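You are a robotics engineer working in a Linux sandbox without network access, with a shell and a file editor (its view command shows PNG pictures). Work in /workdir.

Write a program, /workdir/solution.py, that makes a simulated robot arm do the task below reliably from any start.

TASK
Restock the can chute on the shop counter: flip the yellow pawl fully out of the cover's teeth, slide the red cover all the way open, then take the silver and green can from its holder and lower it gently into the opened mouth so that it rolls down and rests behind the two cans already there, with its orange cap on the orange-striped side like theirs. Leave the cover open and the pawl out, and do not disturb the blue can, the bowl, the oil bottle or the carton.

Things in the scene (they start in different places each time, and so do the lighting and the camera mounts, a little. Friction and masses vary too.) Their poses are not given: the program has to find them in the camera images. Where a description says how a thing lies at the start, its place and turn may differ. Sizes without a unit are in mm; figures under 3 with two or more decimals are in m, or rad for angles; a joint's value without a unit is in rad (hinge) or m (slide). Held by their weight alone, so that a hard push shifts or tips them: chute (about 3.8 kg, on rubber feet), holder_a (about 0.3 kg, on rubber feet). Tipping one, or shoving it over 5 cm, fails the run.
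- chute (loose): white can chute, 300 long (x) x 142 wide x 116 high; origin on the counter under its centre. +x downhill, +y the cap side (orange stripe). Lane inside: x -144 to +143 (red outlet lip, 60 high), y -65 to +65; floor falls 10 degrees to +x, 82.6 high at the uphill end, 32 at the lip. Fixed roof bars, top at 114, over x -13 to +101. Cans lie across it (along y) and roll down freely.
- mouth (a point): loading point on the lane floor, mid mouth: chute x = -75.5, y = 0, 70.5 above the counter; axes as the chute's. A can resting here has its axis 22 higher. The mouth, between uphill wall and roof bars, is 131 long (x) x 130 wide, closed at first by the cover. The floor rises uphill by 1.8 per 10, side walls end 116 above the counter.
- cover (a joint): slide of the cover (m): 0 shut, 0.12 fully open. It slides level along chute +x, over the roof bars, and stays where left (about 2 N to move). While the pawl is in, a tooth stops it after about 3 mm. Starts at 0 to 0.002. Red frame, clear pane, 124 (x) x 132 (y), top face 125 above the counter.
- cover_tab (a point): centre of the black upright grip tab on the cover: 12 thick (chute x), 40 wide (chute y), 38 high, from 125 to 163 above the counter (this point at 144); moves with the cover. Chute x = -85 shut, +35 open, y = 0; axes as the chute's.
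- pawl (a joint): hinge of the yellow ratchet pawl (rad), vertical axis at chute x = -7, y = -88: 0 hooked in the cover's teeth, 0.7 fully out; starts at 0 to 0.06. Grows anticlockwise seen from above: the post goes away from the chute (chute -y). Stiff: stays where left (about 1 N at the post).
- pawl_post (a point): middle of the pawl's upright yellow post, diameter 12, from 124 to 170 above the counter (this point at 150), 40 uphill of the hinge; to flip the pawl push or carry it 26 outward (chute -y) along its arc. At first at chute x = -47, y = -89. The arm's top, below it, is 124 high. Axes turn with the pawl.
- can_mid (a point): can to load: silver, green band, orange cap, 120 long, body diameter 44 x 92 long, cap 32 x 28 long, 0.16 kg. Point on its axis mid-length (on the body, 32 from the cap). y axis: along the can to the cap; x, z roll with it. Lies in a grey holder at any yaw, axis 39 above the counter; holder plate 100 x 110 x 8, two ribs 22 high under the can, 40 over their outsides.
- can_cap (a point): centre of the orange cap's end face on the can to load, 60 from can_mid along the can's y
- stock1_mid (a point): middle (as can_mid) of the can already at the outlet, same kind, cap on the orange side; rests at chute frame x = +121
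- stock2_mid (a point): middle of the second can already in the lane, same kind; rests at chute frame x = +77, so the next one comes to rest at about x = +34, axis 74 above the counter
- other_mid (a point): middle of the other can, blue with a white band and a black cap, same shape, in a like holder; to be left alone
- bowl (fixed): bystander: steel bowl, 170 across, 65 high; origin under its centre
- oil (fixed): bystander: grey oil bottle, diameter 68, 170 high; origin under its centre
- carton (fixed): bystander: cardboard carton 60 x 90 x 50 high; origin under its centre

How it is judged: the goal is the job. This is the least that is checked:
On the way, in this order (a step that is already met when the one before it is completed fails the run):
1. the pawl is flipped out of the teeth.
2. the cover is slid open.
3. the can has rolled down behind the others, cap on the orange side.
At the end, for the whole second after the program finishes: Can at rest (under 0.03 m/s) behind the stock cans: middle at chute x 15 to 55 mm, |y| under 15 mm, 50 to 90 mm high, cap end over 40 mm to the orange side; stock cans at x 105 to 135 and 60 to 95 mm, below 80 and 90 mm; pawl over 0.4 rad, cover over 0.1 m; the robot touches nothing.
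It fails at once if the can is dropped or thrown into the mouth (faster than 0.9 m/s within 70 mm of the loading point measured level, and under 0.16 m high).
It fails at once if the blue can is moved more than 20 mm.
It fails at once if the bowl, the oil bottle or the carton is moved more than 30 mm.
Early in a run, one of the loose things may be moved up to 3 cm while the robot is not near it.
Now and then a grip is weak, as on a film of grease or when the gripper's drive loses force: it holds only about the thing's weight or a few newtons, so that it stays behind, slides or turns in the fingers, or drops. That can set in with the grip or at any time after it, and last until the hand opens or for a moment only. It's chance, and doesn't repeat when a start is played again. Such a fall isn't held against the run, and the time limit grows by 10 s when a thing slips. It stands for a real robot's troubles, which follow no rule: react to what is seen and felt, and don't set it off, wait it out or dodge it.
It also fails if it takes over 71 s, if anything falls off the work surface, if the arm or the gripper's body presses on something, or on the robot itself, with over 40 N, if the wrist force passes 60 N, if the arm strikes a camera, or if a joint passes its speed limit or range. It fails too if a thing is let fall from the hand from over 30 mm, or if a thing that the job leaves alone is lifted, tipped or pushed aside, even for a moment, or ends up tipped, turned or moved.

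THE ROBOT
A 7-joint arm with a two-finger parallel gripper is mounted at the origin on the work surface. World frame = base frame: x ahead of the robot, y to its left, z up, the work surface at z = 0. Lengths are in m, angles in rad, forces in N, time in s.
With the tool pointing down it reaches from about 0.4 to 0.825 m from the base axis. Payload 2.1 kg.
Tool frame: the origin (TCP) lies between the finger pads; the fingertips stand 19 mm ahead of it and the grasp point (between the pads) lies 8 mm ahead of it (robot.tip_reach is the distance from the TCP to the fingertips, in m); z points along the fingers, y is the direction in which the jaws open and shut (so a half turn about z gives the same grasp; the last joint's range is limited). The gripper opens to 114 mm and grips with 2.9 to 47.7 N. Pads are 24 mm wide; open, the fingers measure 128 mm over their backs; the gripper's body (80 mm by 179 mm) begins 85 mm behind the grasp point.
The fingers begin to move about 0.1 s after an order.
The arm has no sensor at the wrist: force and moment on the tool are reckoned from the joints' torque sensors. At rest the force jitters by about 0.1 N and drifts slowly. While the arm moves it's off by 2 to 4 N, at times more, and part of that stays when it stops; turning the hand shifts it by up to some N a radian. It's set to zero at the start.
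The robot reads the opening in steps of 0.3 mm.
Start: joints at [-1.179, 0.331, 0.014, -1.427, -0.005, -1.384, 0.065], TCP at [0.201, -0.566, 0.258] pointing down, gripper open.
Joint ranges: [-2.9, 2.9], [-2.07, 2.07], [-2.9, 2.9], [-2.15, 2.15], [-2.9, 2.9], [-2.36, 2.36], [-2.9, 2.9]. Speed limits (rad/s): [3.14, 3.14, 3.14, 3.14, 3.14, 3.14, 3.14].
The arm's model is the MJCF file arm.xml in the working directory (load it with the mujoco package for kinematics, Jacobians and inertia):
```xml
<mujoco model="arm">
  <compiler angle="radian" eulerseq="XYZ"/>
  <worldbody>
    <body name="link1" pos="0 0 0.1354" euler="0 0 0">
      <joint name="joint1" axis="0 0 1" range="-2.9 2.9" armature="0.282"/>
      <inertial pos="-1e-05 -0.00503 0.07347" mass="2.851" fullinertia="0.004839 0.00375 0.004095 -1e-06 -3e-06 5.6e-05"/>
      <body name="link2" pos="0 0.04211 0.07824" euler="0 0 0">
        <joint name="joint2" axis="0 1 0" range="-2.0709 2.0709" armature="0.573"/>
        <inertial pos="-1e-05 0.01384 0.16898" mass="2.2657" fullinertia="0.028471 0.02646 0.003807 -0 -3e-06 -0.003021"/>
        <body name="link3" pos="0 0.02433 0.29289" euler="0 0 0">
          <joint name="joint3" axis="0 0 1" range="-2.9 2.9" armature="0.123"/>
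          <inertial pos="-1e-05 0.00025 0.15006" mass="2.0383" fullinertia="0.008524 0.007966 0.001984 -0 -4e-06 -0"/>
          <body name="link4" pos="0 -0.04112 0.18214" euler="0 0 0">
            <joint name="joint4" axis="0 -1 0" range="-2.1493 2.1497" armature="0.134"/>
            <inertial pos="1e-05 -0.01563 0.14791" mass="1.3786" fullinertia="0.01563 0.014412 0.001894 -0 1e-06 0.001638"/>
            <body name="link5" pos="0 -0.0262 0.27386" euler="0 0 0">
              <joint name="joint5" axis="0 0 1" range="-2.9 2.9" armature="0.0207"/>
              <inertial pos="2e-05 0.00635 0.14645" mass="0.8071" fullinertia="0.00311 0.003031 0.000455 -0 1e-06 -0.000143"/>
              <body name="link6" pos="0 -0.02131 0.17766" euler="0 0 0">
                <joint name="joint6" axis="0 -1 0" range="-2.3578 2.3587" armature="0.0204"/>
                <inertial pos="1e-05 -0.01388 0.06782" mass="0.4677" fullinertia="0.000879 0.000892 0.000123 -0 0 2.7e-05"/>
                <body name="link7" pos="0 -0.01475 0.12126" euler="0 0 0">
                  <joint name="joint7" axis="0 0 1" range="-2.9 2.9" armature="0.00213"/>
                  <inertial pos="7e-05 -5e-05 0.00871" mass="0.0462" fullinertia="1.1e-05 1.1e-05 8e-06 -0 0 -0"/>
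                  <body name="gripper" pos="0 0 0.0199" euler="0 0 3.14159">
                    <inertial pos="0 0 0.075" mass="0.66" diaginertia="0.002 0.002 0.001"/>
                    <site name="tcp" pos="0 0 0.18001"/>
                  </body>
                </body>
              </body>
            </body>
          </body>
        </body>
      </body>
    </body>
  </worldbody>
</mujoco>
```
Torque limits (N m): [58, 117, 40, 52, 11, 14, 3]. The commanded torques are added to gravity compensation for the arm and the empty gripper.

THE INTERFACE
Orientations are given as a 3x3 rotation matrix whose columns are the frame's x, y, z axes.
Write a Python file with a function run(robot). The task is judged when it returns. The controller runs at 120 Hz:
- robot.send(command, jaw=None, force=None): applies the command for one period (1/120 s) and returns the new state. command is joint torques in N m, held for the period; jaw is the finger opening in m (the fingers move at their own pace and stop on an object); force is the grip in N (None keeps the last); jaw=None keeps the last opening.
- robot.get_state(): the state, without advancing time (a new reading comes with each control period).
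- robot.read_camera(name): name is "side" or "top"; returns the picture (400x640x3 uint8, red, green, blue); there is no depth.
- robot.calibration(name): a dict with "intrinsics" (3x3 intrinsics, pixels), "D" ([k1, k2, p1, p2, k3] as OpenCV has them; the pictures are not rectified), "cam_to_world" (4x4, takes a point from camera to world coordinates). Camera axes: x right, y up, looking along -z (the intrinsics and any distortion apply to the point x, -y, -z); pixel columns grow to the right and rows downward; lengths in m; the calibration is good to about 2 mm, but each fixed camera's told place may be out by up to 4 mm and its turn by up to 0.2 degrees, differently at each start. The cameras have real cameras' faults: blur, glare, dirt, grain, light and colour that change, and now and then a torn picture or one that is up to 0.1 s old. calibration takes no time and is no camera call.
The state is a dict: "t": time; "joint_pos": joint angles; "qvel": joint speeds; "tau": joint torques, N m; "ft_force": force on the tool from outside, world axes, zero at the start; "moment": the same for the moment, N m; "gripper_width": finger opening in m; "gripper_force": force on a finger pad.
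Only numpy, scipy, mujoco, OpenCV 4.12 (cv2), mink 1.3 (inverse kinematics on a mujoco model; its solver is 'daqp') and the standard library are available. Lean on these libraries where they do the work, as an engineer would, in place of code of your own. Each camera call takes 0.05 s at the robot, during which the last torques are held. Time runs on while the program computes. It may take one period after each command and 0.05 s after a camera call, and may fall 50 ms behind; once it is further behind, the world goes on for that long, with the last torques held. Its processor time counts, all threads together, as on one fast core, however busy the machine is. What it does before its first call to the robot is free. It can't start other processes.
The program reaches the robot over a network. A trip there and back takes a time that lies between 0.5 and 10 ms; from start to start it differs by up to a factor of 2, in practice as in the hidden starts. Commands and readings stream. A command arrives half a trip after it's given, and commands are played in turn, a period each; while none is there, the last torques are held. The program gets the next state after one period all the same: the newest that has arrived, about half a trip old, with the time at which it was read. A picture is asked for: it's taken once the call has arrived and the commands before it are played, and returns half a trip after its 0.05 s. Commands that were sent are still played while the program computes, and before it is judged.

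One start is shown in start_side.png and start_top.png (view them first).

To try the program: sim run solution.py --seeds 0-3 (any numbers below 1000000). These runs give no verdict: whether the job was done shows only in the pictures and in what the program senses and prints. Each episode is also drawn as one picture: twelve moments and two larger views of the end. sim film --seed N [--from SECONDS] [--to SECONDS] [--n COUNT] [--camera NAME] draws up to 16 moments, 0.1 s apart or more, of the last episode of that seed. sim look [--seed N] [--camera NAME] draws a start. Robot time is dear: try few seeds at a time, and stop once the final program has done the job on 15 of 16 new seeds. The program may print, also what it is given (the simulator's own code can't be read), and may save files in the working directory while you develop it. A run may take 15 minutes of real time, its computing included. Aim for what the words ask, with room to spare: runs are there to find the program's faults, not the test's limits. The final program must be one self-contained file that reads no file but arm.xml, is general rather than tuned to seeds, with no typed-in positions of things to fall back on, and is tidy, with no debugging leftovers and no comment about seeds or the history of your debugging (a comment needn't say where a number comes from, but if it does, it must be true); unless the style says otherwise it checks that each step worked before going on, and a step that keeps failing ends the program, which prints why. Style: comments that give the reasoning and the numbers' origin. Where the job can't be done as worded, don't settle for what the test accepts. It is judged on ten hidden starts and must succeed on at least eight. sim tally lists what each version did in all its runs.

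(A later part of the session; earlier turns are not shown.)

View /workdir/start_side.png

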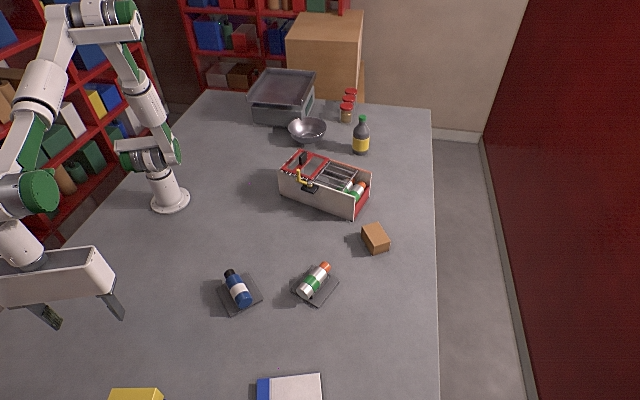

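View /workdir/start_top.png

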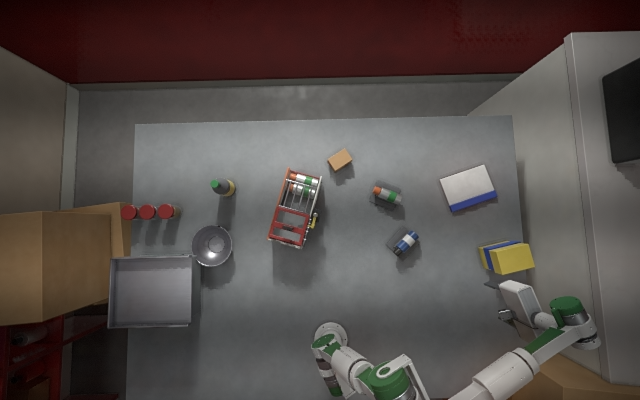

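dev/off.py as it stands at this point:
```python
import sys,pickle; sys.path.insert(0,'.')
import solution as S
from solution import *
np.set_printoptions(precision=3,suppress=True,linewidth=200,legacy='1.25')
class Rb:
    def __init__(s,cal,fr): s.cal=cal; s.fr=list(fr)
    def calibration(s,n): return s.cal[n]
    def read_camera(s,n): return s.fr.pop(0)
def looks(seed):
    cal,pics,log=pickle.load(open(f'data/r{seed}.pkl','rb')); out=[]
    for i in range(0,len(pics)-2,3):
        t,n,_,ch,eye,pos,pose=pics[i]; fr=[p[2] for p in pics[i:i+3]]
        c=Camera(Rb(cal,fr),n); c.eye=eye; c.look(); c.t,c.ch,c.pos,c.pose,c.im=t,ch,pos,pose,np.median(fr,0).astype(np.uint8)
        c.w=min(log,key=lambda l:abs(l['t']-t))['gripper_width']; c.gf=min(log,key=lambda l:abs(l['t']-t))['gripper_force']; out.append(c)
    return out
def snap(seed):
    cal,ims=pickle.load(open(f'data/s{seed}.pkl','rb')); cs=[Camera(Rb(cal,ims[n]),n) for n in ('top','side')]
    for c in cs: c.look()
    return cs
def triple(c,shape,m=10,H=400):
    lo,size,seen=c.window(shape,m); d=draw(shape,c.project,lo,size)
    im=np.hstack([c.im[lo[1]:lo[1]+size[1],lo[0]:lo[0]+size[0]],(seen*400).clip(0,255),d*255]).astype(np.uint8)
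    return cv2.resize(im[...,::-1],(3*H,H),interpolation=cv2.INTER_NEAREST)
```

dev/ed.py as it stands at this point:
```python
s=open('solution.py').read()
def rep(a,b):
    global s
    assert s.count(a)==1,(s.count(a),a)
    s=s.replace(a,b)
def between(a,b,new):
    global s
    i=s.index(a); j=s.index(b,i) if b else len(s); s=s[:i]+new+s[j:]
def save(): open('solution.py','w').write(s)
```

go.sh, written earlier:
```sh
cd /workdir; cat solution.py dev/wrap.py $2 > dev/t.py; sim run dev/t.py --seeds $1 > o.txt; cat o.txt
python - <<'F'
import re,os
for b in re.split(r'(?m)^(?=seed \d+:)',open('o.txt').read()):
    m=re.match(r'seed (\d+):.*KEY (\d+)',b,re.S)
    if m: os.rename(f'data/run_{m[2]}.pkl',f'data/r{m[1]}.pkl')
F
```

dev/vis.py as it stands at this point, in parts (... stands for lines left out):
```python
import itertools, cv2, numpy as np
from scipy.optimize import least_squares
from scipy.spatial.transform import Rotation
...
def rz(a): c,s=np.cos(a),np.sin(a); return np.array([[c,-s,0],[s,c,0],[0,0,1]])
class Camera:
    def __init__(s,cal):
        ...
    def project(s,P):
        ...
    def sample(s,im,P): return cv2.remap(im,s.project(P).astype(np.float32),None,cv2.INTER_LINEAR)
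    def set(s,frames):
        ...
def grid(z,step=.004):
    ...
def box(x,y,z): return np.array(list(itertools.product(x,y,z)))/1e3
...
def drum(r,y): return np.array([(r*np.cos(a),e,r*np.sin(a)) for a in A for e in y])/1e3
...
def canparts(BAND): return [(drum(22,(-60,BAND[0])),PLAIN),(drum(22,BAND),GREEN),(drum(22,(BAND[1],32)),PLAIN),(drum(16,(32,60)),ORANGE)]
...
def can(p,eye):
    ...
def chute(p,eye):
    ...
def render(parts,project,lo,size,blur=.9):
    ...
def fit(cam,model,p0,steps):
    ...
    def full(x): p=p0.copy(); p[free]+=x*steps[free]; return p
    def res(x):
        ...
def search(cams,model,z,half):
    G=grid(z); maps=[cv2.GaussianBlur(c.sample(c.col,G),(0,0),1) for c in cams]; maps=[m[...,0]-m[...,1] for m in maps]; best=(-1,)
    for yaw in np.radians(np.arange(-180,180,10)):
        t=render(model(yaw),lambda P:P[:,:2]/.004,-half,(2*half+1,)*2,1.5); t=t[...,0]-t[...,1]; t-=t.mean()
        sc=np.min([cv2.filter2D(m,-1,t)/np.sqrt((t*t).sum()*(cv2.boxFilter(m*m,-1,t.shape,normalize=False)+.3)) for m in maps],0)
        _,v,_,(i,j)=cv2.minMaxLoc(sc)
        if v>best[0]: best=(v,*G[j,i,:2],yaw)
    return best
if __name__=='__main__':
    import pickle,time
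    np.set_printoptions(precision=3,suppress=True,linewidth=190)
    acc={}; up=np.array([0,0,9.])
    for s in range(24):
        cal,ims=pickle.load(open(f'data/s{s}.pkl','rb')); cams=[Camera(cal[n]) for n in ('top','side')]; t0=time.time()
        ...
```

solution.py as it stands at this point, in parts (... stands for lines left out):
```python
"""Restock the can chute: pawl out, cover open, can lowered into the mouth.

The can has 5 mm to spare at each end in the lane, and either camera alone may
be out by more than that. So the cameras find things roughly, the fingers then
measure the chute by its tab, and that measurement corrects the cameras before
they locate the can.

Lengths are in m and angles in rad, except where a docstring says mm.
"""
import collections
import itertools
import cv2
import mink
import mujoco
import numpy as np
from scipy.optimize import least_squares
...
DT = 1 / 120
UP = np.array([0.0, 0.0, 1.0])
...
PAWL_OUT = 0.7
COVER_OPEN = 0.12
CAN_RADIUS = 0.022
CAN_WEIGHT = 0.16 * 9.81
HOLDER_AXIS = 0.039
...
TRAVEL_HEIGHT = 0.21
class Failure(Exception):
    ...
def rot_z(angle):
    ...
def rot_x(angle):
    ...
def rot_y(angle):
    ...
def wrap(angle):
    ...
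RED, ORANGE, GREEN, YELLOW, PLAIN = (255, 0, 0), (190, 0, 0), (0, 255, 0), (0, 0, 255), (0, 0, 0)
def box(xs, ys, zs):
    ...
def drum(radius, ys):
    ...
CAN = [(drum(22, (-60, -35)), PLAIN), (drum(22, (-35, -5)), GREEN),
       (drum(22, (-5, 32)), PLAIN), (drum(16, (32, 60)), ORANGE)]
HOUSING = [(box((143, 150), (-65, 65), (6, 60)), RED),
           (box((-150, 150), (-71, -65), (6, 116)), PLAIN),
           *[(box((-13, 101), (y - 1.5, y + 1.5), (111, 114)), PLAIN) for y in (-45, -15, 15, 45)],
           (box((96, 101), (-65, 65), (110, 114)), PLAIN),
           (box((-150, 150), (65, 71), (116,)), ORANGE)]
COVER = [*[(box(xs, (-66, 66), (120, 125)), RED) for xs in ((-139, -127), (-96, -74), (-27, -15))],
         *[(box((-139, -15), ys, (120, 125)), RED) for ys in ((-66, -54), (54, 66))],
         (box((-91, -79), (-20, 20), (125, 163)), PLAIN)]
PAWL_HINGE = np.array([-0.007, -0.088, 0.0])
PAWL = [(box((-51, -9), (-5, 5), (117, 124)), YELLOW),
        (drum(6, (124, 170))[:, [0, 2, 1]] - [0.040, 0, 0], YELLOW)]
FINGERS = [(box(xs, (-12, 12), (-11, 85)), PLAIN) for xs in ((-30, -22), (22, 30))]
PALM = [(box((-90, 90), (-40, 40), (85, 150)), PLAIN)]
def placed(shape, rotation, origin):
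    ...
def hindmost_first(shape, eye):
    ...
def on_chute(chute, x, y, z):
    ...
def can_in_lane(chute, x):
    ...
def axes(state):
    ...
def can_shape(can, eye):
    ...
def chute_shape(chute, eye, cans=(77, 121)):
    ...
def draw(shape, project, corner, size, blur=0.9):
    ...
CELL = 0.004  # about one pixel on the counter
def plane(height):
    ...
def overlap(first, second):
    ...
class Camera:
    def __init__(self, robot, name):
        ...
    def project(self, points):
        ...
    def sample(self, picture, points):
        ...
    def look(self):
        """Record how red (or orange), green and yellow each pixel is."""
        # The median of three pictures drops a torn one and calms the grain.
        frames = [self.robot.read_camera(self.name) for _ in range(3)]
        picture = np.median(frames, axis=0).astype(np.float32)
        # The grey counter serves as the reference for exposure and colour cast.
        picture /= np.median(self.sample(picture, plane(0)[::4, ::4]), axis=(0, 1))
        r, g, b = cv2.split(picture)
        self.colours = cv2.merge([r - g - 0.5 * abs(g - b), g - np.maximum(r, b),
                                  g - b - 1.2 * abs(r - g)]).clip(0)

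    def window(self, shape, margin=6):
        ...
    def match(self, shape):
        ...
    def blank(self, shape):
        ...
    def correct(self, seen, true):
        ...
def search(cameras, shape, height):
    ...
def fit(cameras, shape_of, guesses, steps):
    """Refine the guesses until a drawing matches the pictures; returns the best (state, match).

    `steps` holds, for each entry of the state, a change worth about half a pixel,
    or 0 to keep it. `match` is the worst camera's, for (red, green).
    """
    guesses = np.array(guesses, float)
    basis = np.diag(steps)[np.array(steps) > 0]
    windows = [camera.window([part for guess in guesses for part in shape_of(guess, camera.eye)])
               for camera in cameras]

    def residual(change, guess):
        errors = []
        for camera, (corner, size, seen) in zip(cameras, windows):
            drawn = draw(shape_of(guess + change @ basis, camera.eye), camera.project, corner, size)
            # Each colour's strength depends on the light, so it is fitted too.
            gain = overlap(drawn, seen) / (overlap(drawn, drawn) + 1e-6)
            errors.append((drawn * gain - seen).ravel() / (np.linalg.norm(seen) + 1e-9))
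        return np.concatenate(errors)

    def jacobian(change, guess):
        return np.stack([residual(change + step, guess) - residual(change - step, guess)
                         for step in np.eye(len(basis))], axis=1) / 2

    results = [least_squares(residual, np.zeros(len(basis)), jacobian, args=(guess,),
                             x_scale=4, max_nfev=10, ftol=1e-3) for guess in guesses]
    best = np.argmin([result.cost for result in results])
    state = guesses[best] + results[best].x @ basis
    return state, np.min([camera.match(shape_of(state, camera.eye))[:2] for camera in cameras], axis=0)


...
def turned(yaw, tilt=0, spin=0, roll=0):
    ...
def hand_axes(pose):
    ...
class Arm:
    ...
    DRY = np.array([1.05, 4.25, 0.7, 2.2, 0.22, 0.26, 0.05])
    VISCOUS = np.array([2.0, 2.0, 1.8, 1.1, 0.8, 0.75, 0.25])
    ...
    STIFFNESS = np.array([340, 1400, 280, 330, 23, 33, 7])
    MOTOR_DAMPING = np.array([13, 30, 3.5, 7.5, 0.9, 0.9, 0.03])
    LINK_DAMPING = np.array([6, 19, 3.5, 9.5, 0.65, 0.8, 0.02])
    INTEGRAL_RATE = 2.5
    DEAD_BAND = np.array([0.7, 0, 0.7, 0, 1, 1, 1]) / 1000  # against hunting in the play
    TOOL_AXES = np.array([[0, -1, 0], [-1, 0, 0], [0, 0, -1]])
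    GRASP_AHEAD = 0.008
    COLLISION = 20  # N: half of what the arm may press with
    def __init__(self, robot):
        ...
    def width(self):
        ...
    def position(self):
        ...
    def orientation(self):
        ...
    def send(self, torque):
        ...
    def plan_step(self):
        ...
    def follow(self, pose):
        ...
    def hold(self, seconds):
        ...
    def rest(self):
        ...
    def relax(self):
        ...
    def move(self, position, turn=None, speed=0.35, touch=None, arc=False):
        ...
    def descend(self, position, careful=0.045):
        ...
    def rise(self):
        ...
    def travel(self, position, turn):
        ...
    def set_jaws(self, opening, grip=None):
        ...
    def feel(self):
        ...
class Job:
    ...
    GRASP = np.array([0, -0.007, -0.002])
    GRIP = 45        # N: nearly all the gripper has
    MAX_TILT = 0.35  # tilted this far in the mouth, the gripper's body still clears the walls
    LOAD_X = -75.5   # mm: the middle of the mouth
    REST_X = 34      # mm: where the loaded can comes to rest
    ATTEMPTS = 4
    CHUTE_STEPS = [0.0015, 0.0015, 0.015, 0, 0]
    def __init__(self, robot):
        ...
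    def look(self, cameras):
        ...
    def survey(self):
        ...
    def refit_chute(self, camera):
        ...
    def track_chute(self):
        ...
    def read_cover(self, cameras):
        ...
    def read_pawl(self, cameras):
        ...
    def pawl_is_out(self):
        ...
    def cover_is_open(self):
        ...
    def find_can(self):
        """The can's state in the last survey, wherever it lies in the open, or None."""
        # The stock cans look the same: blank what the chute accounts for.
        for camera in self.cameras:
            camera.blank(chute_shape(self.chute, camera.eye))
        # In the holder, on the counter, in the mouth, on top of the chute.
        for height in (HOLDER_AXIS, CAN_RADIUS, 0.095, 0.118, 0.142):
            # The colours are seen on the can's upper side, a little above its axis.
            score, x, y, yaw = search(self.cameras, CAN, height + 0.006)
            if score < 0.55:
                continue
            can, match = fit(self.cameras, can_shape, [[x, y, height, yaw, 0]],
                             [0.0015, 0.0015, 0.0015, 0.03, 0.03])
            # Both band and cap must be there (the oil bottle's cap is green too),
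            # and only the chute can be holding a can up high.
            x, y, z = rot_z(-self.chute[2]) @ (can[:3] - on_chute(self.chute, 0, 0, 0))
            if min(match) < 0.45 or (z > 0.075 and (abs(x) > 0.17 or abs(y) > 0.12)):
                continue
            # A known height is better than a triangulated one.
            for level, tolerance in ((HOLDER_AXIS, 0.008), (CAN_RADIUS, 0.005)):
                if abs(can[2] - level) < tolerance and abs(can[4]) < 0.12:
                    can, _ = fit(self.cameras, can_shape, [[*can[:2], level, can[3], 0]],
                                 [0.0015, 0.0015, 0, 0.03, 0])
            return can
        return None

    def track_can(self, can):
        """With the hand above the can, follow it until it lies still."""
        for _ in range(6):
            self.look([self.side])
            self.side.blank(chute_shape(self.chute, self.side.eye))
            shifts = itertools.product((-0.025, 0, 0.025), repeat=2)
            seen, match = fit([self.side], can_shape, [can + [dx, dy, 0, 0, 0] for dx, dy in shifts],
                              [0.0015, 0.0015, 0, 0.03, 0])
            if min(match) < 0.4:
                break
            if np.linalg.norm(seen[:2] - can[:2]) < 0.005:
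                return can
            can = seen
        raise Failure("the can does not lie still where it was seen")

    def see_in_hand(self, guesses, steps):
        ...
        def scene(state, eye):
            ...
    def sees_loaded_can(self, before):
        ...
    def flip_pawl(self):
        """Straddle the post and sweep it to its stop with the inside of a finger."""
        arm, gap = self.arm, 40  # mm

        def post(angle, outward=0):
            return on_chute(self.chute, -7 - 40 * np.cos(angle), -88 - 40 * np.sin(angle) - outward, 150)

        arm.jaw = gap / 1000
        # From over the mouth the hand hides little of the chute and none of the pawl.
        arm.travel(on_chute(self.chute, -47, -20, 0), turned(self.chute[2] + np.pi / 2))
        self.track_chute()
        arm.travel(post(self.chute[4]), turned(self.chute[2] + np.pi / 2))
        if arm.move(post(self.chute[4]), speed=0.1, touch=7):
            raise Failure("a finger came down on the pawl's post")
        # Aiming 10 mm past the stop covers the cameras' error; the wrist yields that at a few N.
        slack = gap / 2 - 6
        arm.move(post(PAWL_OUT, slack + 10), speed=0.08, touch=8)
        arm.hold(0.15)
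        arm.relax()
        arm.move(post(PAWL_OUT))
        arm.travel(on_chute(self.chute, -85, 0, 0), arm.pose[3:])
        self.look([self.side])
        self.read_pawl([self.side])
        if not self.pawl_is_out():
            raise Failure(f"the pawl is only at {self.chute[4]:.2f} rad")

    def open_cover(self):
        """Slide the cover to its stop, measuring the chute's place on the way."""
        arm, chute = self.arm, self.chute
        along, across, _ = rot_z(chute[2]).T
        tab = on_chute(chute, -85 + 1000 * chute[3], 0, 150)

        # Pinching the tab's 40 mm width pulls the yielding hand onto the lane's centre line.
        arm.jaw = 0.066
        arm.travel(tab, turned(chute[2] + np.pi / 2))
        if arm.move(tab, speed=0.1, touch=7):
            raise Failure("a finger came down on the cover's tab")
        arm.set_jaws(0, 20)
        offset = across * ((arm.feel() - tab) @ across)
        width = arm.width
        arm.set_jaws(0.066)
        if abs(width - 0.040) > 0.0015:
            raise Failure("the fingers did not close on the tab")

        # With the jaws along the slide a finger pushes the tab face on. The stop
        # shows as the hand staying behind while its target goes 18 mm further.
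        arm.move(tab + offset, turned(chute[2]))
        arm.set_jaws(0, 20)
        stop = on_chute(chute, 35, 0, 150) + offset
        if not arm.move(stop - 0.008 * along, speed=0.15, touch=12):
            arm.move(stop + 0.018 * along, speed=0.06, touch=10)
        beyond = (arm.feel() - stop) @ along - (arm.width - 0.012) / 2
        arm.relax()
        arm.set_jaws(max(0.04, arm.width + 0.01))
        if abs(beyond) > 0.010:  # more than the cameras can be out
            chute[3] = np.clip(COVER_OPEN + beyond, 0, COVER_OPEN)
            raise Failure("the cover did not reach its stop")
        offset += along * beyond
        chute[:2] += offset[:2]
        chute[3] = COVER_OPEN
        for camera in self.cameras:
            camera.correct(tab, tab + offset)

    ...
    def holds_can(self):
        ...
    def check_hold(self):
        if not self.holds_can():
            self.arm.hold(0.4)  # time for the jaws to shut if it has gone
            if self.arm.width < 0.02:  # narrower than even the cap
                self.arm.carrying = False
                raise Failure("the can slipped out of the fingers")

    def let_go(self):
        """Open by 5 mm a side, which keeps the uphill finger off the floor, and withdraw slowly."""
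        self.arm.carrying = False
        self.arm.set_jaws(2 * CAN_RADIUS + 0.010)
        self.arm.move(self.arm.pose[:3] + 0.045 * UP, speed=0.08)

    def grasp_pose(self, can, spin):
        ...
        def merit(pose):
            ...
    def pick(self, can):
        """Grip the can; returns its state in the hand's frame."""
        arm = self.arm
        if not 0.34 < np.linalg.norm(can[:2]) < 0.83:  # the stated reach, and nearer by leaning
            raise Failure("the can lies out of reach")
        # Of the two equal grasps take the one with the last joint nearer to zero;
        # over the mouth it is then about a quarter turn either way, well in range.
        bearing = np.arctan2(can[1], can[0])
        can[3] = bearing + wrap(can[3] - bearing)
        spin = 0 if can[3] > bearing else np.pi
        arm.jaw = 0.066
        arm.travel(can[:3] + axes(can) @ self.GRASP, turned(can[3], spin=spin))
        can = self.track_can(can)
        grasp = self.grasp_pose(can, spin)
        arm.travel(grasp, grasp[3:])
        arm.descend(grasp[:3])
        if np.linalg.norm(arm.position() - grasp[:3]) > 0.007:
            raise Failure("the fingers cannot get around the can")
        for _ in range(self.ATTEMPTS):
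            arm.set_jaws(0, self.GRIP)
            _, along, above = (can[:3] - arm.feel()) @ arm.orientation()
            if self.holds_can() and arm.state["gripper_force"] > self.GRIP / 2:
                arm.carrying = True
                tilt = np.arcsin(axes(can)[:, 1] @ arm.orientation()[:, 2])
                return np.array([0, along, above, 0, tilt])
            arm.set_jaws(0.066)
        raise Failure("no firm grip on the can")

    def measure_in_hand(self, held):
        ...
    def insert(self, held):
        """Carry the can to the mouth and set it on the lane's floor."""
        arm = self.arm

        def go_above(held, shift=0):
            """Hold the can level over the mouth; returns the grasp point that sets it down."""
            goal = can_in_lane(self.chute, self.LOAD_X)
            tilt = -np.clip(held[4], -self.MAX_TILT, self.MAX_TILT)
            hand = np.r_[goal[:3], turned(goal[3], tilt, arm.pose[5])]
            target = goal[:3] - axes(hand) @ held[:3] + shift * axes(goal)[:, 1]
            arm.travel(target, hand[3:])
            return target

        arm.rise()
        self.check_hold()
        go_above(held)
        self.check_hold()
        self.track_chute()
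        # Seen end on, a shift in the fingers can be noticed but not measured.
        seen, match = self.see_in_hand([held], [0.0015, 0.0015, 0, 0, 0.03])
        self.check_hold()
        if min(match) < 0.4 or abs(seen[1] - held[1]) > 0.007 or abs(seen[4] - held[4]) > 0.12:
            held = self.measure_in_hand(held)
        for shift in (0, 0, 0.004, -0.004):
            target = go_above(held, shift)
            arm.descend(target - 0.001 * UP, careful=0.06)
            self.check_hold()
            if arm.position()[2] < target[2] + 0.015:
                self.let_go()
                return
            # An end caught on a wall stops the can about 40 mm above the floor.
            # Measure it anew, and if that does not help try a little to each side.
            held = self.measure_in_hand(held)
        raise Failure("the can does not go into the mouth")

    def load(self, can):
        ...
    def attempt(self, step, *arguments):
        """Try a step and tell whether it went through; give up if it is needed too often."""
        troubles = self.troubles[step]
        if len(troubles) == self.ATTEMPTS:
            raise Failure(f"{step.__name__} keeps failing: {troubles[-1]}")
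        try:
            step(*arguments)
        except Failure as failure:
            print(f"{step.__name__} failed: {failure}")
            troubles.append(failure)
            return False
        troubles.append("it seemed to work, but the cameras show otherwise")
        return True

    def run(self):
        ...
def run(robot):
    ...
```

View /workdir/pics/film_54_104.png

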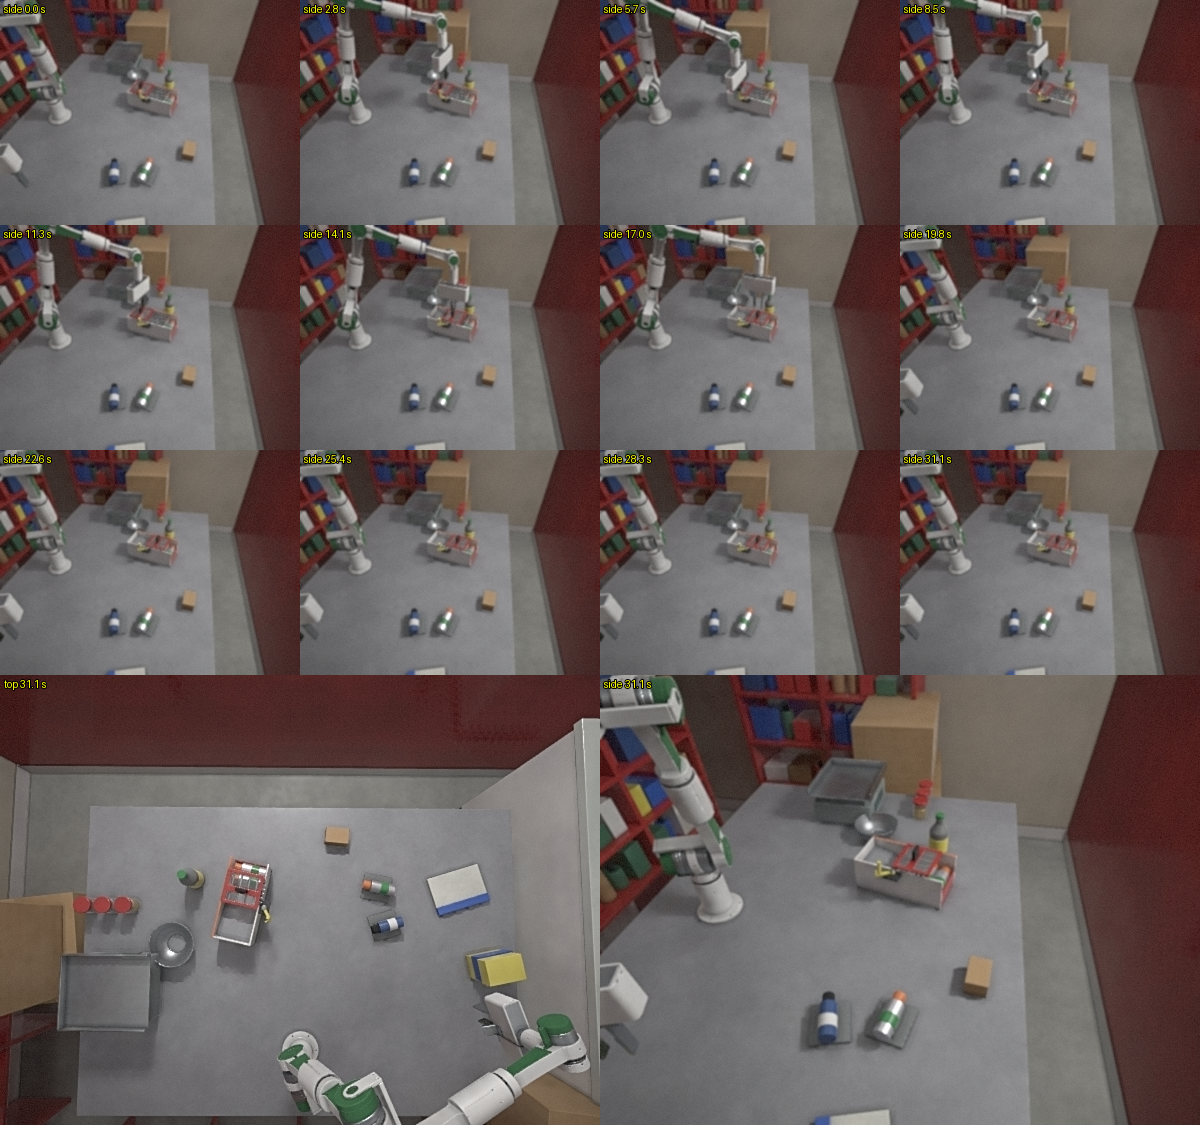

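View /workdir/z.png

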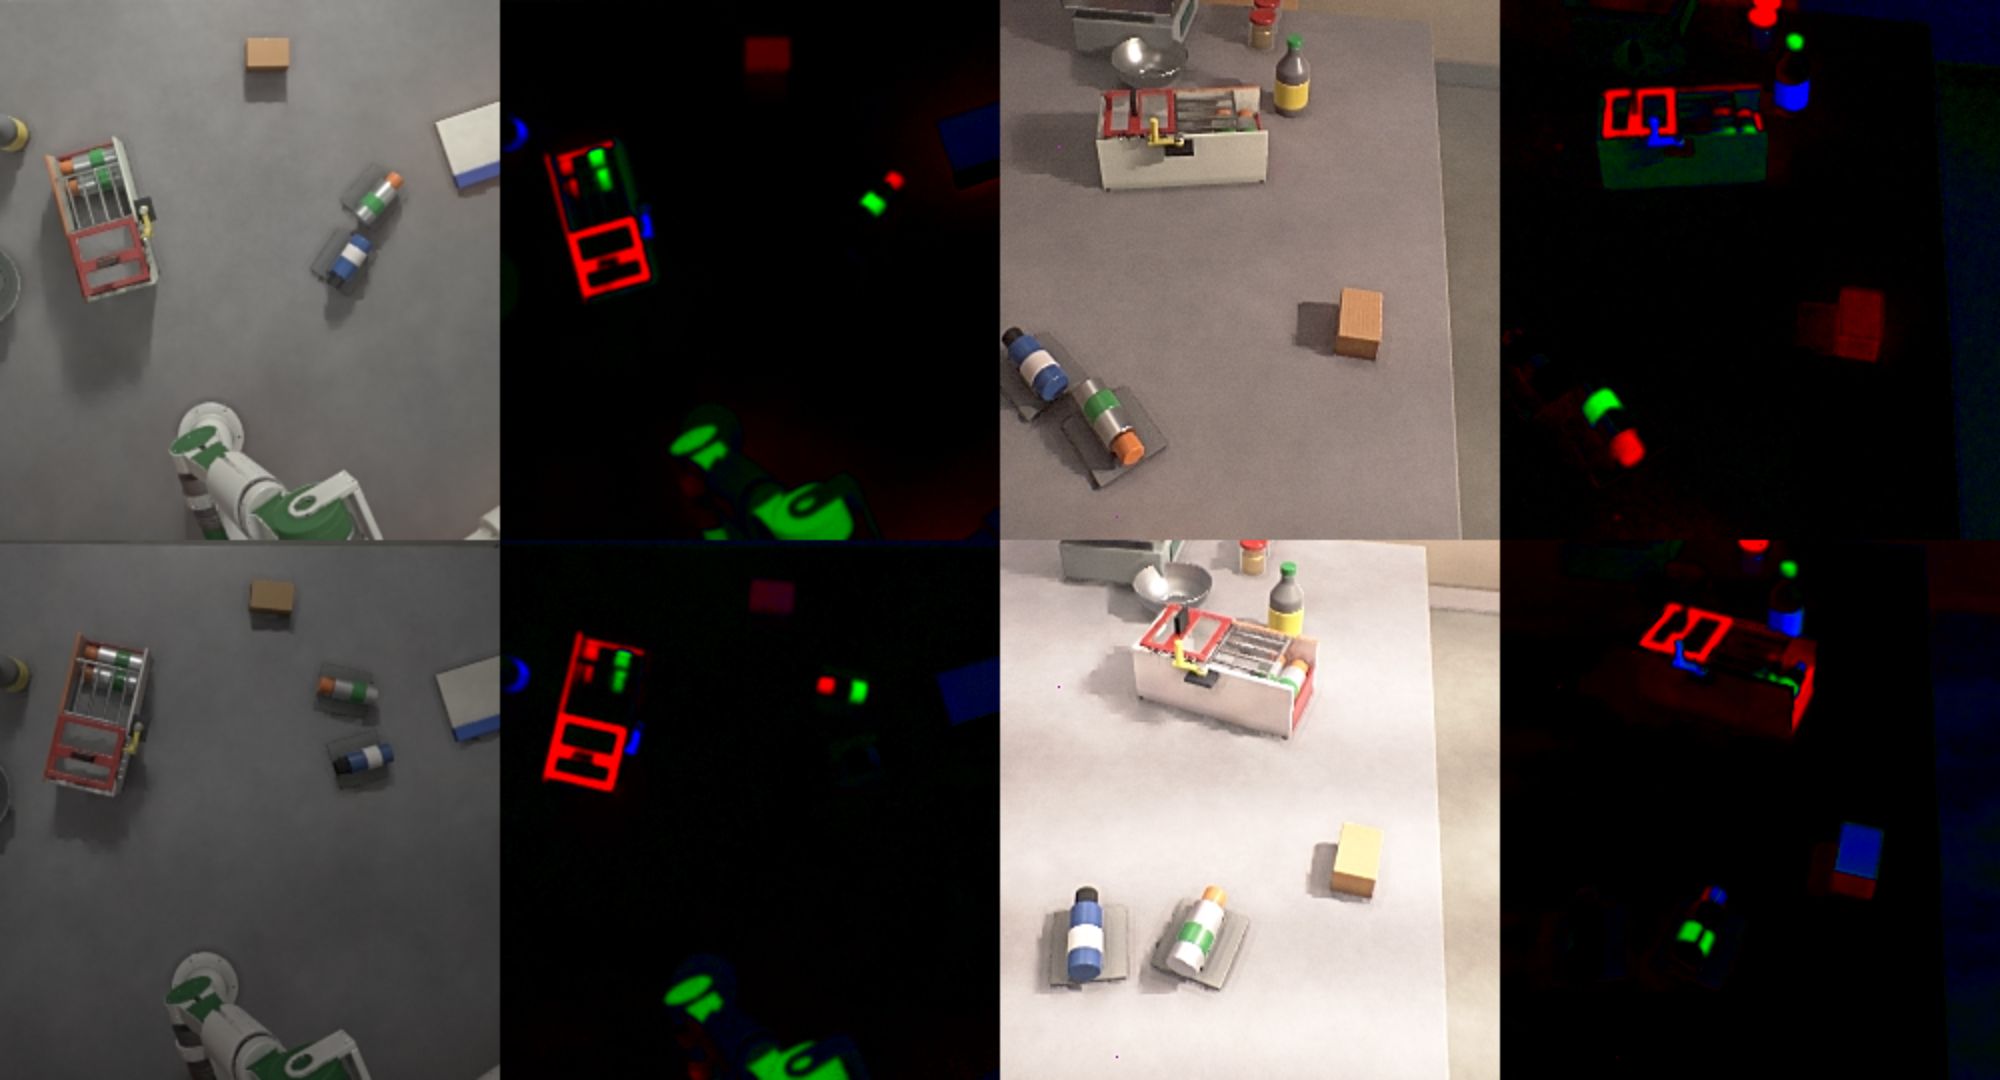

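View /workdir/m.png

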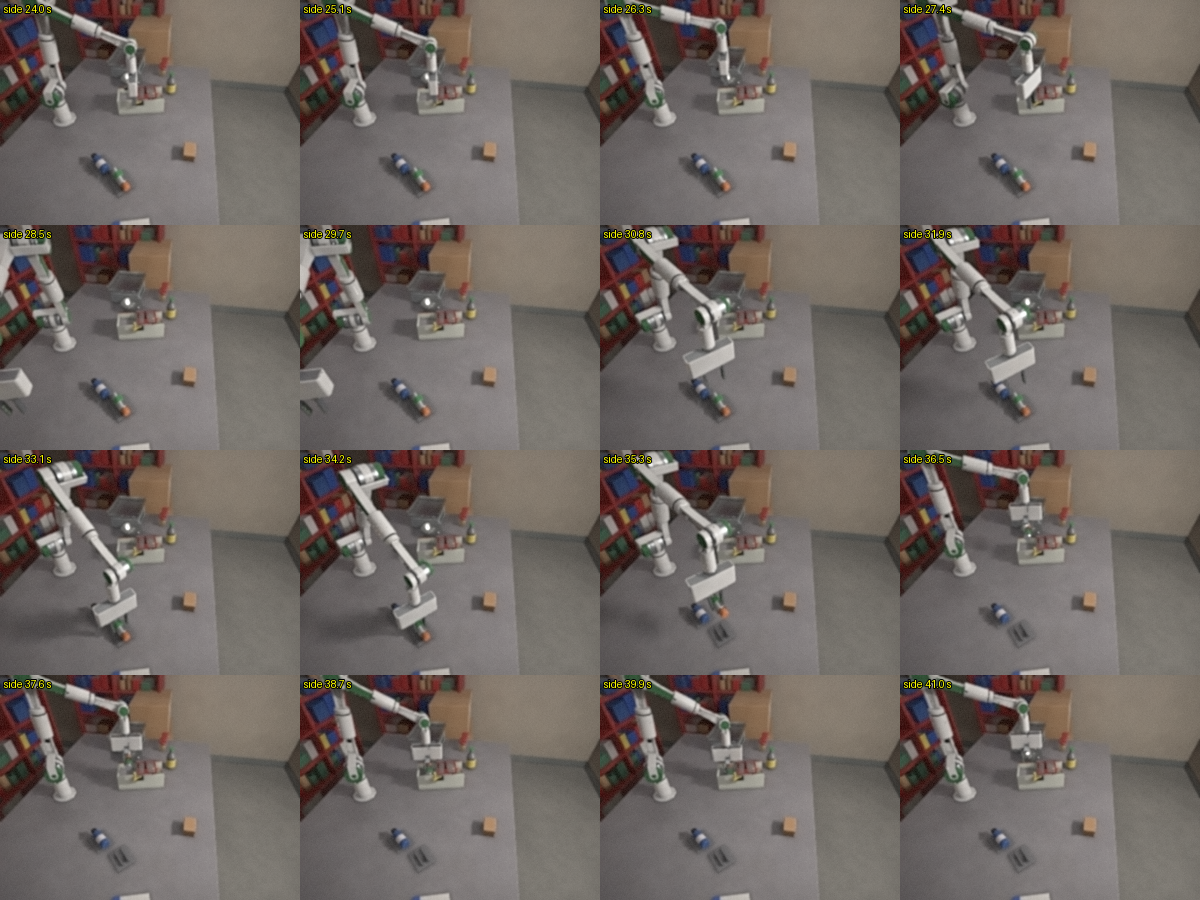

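```bash
cd /workdir; cp solution.py dev/v1.py; sed -i 's/cat solution.py dev/cat dev\/solution_dbg.py dev/' dev/go.sh; bash dev/go.sh 103 | grep -v search; python - <<'E'
import sys; sys.path.insert(0,'dev')
from off import *
T=[]
for c in looks(103)[3:6]:
    ch=c.ch.copy(); ch[4]=.7
    T.append(triple(c,placed(placed(PAWL,rot_z(.7),PAWL_HINGE),rot_z(ch[2]),[*ch[:2],0]),14))
cv2.imwrite('z.png',np.vstack(T))
E
```

View /workdir/z.png

```text
seed 103: stopped at 39.31 s: the program stopped with an error, or used up its computing time (39.31 s, 1.34 s of it while the program computed)
  peaks (forces smoothed over 0.04 s; joint_speed as a share of its limit): {'wrist_N': 11.94, 'joint_speed': 0.65}
  printed:
    Traceback (most recent call last):
      File "/workdir/dev/t.py", line 926, in run
        try: _run(r)
             ~~~~^^^
      File "/workdir/dev/t.py", line 900, in run
        job.run()
        ~~~~~~~^^
      File "/workdir/dev/t.py", line 894, in run
        self.attempt(self.load, can)
        ~~~~~~~~~~~~^^^^^^^^^^^^^^^^
      File "/workdir/dev/t.py", line 871, in attempt
        step(*arguments)
        ~~~~^^^^^^^^^^^^
      File "/workdir/dev/t.py", line 855, in load
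        self.insert(held)
        ~~~~~~~~~~~^^^^^^
      File "/workdir/dev/t.py", line 837, in insert
        print('down', axes(goal).T @ (arm.position() - target), arm.width, arm.state['gripper_force'])  #DBG
                           ^^^^
    NameError: name 'goal' is not defined
    0.2 survey [0.4664 0.2202 0.2576 0.001  0.03  ] [0.4565 0.2244 0.254  0.001  0.03  ] [0.9093 0.8494] [0.9199 0.5904]
    3.1 track [ 0.0001  0.0001 -0.0005  0.      0.    ] 0.9283
    8.2 pawl 0.6005
    10.4 tab -0.0102 0.0401 20.0618
    15.4 stop 0.0001 0.018 0.0125 20.5079
    19.0 survey [0.463  0.2126 0.2525 0.12   0.6005] [0.4629 0.2131 0.2563 0.12   0.6005] [0.8837 0.6441] [0.9279 0.5939]
    19.0 state [0.4641 0.2125 0.2558 0.1187 0.5597]
    21.7 track [0.0012 0.0002 0.0021 0.     0.    ] 0.9295
    26.4 pawl 0.7638
    28.8 survey [0.465  0.213  0.2474 0.1187 0.7638] [0.465  0.2131 0.2498 0.1187 0.7638] [0.8869 0.6757] [0.928  0.6175]
    28.8 state [0.4641 0.2125 0.2558 0.1198 0.7332]
    28.8 can [ 0.4991 -0.3602  0.0353 -2.342   0.0148] [0.9596 0.9445]
    31.0 trackcan [ 0.0011 -0.0011  0.     -0.0134  0.    ] [0.954  0.9386]
    31.0 grasp [ 0.4943 -0.3557  0.037  -2.3375  0.      3.1416  0.    ]
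    34.3 held -0.0005 0.007 0.0014 0.0434 44.9967
    37.0 track [-0.0008 -0.0007  0.0026  0.      0.    ] 0.9243
    37.0 inhand [ 0.0001 -0.0057  0.      0.     -0.0295] [0.8928 0.9193] 0.0434 44.9967
    39.3 KEY 488560
seed 103 drawn, picture: /workdir/pics/film_57_103.png
1 run
```

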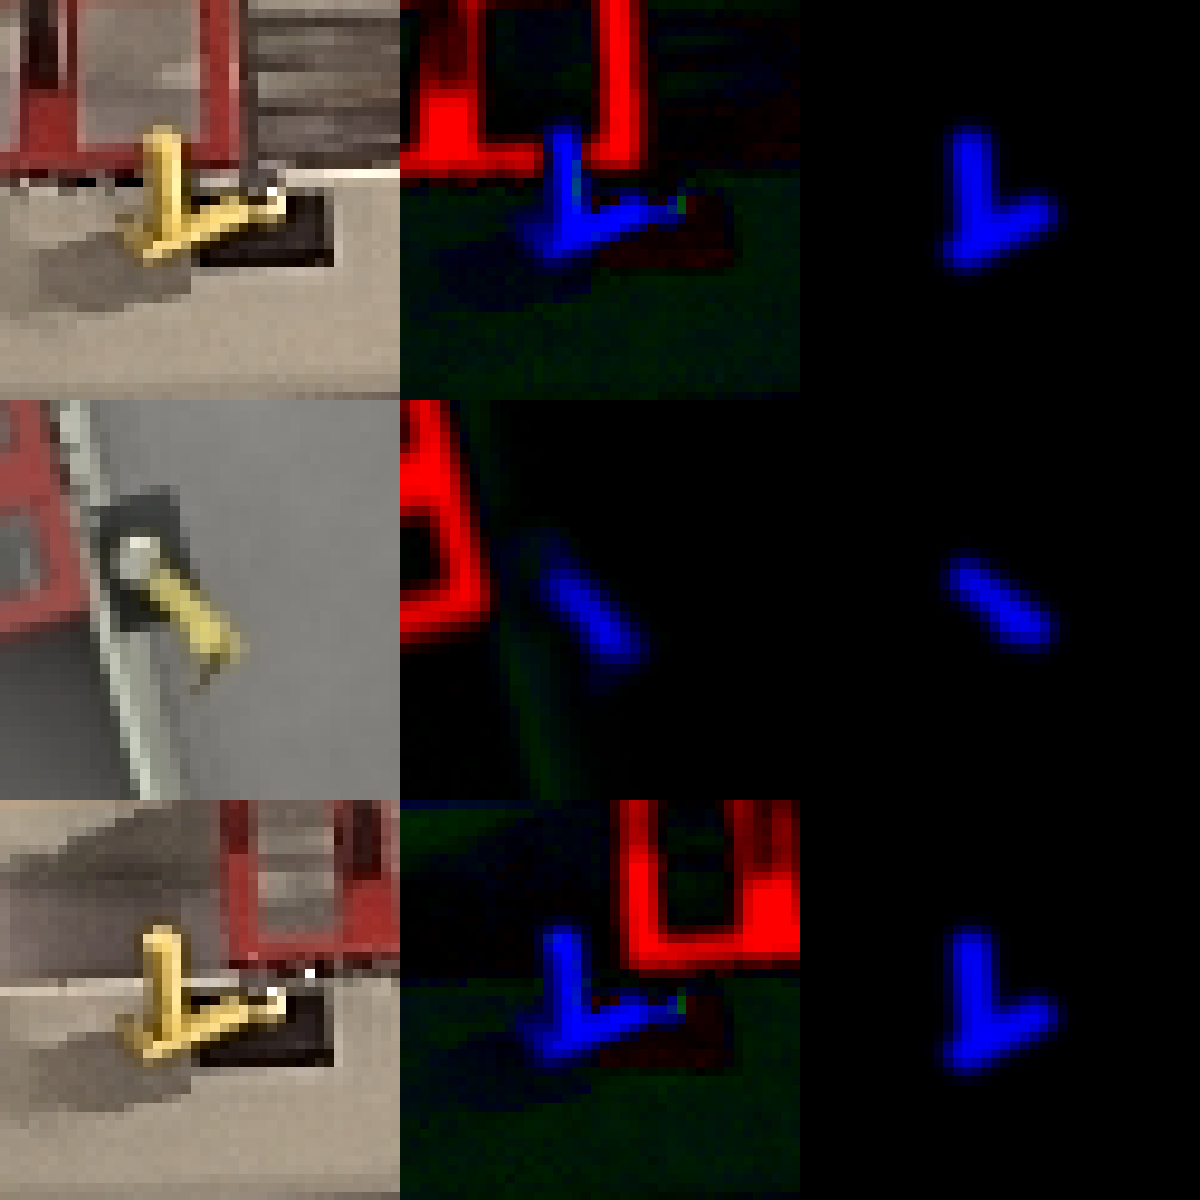

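```bash
cd /workdir; python - <<'E'
import sys; sys.path.insert(0,'dev')
from ed import *
rep('''and either camera alone may
be out by more than that. So''','''and the cameras may
be out by twice that. So''')
between('The can has 5 mm','Lengths are in m','''The can has 5 mm to spare at each end in the lane, and the cameras may be out by
twice that. So the cameras find things roughly, the fingers then measure the
chute by its tab, and that measurement corrects the cameras before they locate
the can.

''')
rep('''        # The grey counter serves''','''        # Orange is told from brown and yellow by its hue, except where red is
        # saturated: there overexposure has turned it yellowish.
        hue_weight = 0.5 * ((250 - picture[..., 0]) / 20).clip(0, 1)
        # The grey counter serves''')
rep("r - g - 0.5 * abs(g - b)","r - g - hue_weight * abs(g - b)")
rep("`match` is the worst camera's, for (red, green).","`match` is the cameras' mean, for (red, green).")
rep("np.min([camera.match(","np.mean([camera.match(")
rep('''            # Both band and cap must be there (the oil bottle's cap is green too),
            # and only the chute can be holding a can up high.''','''            # The oil bottle's top is green too, so at least one camera must show the
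            # orange cap, and only the chute can be holding a can up high.''')
rep('''            can, match = fit(self.cameras, can_shape, [[x, y, height, yaw, 0]],
                             [''','''            can, (cap, band) = fit(self.cameras, can_shape, [[x, y, height, yaw, 0]],
                                   [''')
rep("if min(match) < 0.45 or (z","if cap < 0.35 or band < 0.55 or (z")
between('''            shifts = itertools.product((-0.025''','''        raise Failure("the can does not lie still''','''            shifts = itertools.product((-0.025, 0, 0.025), repeat=2)
            guesses = [can + [dx, dy, 0, 0, 0] for dx, dy in shifts]
            seen, (_, band) = fit([self.side], can_shape, guesses, [0.0015, 0.0015, 0, 0, 0])
            if band < 0.4:
                break
            if np.linalg.norm(seen[:2] - can[:2]) < 0.005:
                return can
            can, _ = fit([self.side], can_shape, [seen], [0.0015, 0.0015, 0, 0.03, 0])
''')
rep("self.arm, 40  # mm","self.arm, 48  # mm")
between("        # Aiming 10 mm past","        arm.travel(on_chute(self.chute, -85","""        # Aiming 20 mm past the stop covers the cameras' error twice over; the wrist
        # yields, and the push ends early once the stop is felt.
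        slack = gap / 2 - 6
        arm.move(post(PAWL_OUT, slack + 20), speed=0.08, touch=8)
        arm.hold(0.15)
        arm.relax()
        arm.move(arm.pose[:3] + rot_z(self.chute[2]) @ [0, 0.012, 0])  # off the post
""")
rep("        arm.jaw = 0.066\n        arm.travel(tab","        arm.jaw = 0.076\n        arm.travel(tab")
rep("goes 18 mm further","goes up to 24 mm further")
rep("stop - 0.008 * along","stop - 0.012 * along")
rep("stop + 0.018 * along, speed=0.06, touch=10","stop + 0.024 * along, speed=0.06, touch=8")
rep("abs(beyond) > 0.010:","abs(beyond) > 0.014:")
rep('''        try:
            step(*arguments)''','''        if troubles:
            print(f"Trying {step.__name__} again: {troubles[-1]}.")
        try:
            step(*arguments)''')
rep('''            print(f"{step.__name__} failed: {failure}")
''','')
rep('''            arm.set_jaws(0.066)
        raise Failure("no firm''','''            print("The grip on the can is not firm: opening the hand.")
            arm.set_jaws(0.066)
        raise Failure("no firm''')
rep('''                self.arm.carrying = False
                raise''','''                self.arm.carrying = False
                print(f"Lost the can at {self.arm.state['t']:.1f} s.")
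                raise''')
rep('''            # Measure it anew, and if that does not help try a little to each side.
''','''            # Measure it anew, and if that does not help try a little to each side.
            print("The can met the rim of the mouth: lifting it off.")
''')
rep('''> 0.12:
            held = self.measure''','''> 0.12:
            print("The can may have shifted in the fingers: measuring it.")
            held = self.measure''')
save()
E
cat > dev/stress.py <<'E'
import sys; sys.path.insert(0,'dev')
from off import *
from multiprocessing import Pool
class A: pose=np.zeros(7)
def job(cs,ch):
    j=Job.__new__(Job); j.cameras=cs; j.top,j.side=cs; j.chute=ch; j.arm=A; j.lookout=A.pose; j.look=lambda c:0; return j
def one(s):
    cal,ims=pickle.load(open(f'data/s{s}.pkl','rb')); out=[]; ref=None
    for lv in ((0,0),(0,235),(235,0),(230,230),(30,30)):
        cs=[Camera(Rb(cal,[(i*(l/np.median(i[200:330,250:430]) if l else 1.)).clip(0,255).astype(np.uint8) for i in ims[n]]),n) for n,l in zip(('top','side'),lv)]
        for c in cs: c.look()
        j=job(cs,None)
        try:
            j.survey(); c=j.find_can()
            if c is None: out.append('NONE'); continue
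            c=j.track_can(c); r=np.r_[c[:2]-j.chute[:2],c[2]]; ref=r if ref is None else ref; out.append('%.1f'%(1e3*np.linalg.norm(r-ref)))
        except Failure as f: out.append(str(f)[:22])
    return s,out
def end(s):
    L=looks(s); sv=[(L[i],L[i+1]) for i in range(len(L)-1) if L[i].name=='top' and L[i].ch is not None and L[i].ch[3]>.1]
    j=job(sv[-1],L[-1].ch)
    for c in j.cameras: c.look=lambda:0
    return s,j.sees_loaded_can([c.colours for c in sv[0]]),j.find_can()
with Pool(4) as p:
    for r in p.map(one,list(range(24))+[103,104]): print(*r)
    for r in p.map(end,range(15)): print(*r)
E
OMP_NUM_THREADS=1 python dev/stress.py
```

```text
0 ['0.0', '0.2', '0.7', '0.3', '0.2']
1 ['0.0', '0.3', '0.9', '0.7', '0.1']
2 ['0.0', '0.1', '0.2', '0.5', '0.1']
3 ['0.0', '0.2', '0.2', '0.2', '0.0']
4 ['0.0', '0.3', '0.8', '1.6', '0.1']
5 ['0.0', '0.2', '1.0', '0.6', '0.2']
6 ['0.0', '0.2', '0.4', '0.4', '0.0']
7 ['0.0', '0.1', '0.3', '0.5', '0.1']
8 ['0.0', '0.0', '0.3', '0.3', '0.1']
9 ['0.0', '0.2', '0.4', '0.3', '0.2']
10 ['0.0', '0.1', '0.5', '0.6', '0.1']
11 ['0.0', '0.3', '0.2', '0.0', '0.1']
12 ['0.0', '0.3', '0.6', '0.6', '0.2']
13 ['0.0', '0.4', '0.5', '0.7', '0.0']
14 ['0.0', '0.0', '0.6', '0.6', '0.1']
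15 ['0.0', '0.6', '1.0', '1.4', '0.4']
16 ['0.0', '0.4', '0.4', '0.8', '0.2']
17 ['0.0', '0.1', '0.4', '0.3', '0.0']
18 ['0.0', '0.5', '1.4', '1.9', '0.4']
19 ['0.0', '0.3', '0.6', '1.2', '0.1']
20 ['0.0', '0.1', '0.2', '0.1', '0.0']
21 ['0.0', '0.2', '0.5', '0.6', '0.2']
22 ['0.0', '0.4', '0.4', '0.5', '0.1']
23 ['0.0', '0.2', '0.7', '0.9', '0.2']
103 ['0.0', '0.5', '0.7', '2.1', '0.1']
104 ['0.0', '0.2', '0.5', '0.5', '0.2']
0 True None
1 False [ 0.478 -0.398  0.039 -0.214  0.   ]
2 True None
3 True None
4 True None
5 True None
6 True None
7 True None
8 True None
9 True None
10 True None
11 True None
12 True None
13 True None
14 False None
```

```bash
cd /workdir; md5sum solution.py; sim run solution.py --seeds 103-104 | tee o1.txt | grep -v drawn; [ $(grep -c Done o1.txt) = 2 ] && sim run solution.py --seeds 200-207 | tee o2.txt | grep -v drawn
```

```text
bd069c8c43e6bb707b7d24a0b34fa95d  solution.py
seed 103: ran (37.55 s, 2.08 s of it while the program computed)
  peaks (forces smoothed over 0.04 s; joint_speed as a share of its limit): {'wrist_N': 13.39, 'joint_speed': 0.67}
  printed:
    Done: pawl out, cover open, and the can seen behind the other two.
seed 104: ran (41.65 s, 2.35 s of it while the program computed)
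  peaks (forces smoothed over 0.04 s; joint_speed as a share of its limit): {'wrist_N': 12.22, 'joint_speed': 0.67}
  printed:
    The can may have shifted in the fingers: measuring it.
    Done: pawl out, cover open, and the can seen behind the other two.
2 run
seed 200: ran (36.64 s, 1.97 s of it while the program computed)
  peaks (forces smoothed over 0.04 s; joint_speed as a share of its limit): {'wrist_N': 12.96, 'joint_speed': 0.67}
  printed:
    Done: pawl out, cover open, and the can seen behind the other two.
seed 201: ran (40.48 s, 2.12 s of it while the program computed)
  peaks (forces smoothed over 0.04 s; joint_speed as a share of its limit): {'wrist_N': 14.6, 'joint_speed': 0.65}
  printed:
    The can may have shifted in the fingers: measuring it.
    Done: pawl out, cover open, and the can seen behind the other two.
seed 202: ran (37.63 s, 2.0 s of it while the program computed)
  peaks (forces smoothed over 0.04 s; joint_speed as a share of its limit): {'wrist_N': 13.5, 'joint_speed': 0.64}
  printed:
    Done: pawl out, cover open, and the can seen behind the other two.
seed 203: ran (38.18 s, 2.12 s of it while the program computed)
  peaks (forces smoothed over 0.04 s; joint_speed as a share of its limit): {'wrist_N': 11.42, 'joint_speed': 0.65}
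  printed:
    Done: pawl out, cover open, and the can seen behind the other two.
seed 204: ran (38.31 s, 1.95 s of it while the program computed)
  peaks (forces smoothed over 0.04 s; joint_speed as a share of its limit): {'wrist_N': 12.63, 'joint_speed': 0.63}
  printed:
    The grip on the can is not firm: opening the hand.
    Done: pawl out, cover open, and the can seen behind the other two.
seed 205: stopped at 71.00 s: out of time (71.0 s, 2.76 s of it while the program computed)
  peaks (forces smoothed over 0.04 s; joint_speed as a share of its limit): {'wrist_N': 13.74, 'joint_speed': 0.67}
  printed:
    The can may have shifted in the fingers: measuring it.
    Trying load again: the can has turned too far in the fingers, or is not seen there.
    The can may have shifted in the fingers: measuring it.
    Trying load again: the can has turned too far in the fingers, or is not seen there.
    The can may have shifted in the fingers: measuring it.
seed 206: ran (38.28 s, 2.16 s of it while the program computed)
  peaks (forces smoothed over 0.04 s; joint_speed as a share of its limit): {'wrist_N': 13.3, 'joint_speed': 0.65}
  printed:
    Done: pawl out, cover open, and the can seen behind the other two.
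seed 207: ran (37.46 s, 2.12 s of it while the program computed)
  peaks (forces smoothed over 0.04 s; joint_speed as a share of its limit): {'wrist_N': 12.17, 'joint_speed': 0.64}
  printed:
    The grip on the can is not firm: opening the hand.
    Done: pawl out, cover open, and the can seen behind the other two.
8 run
```

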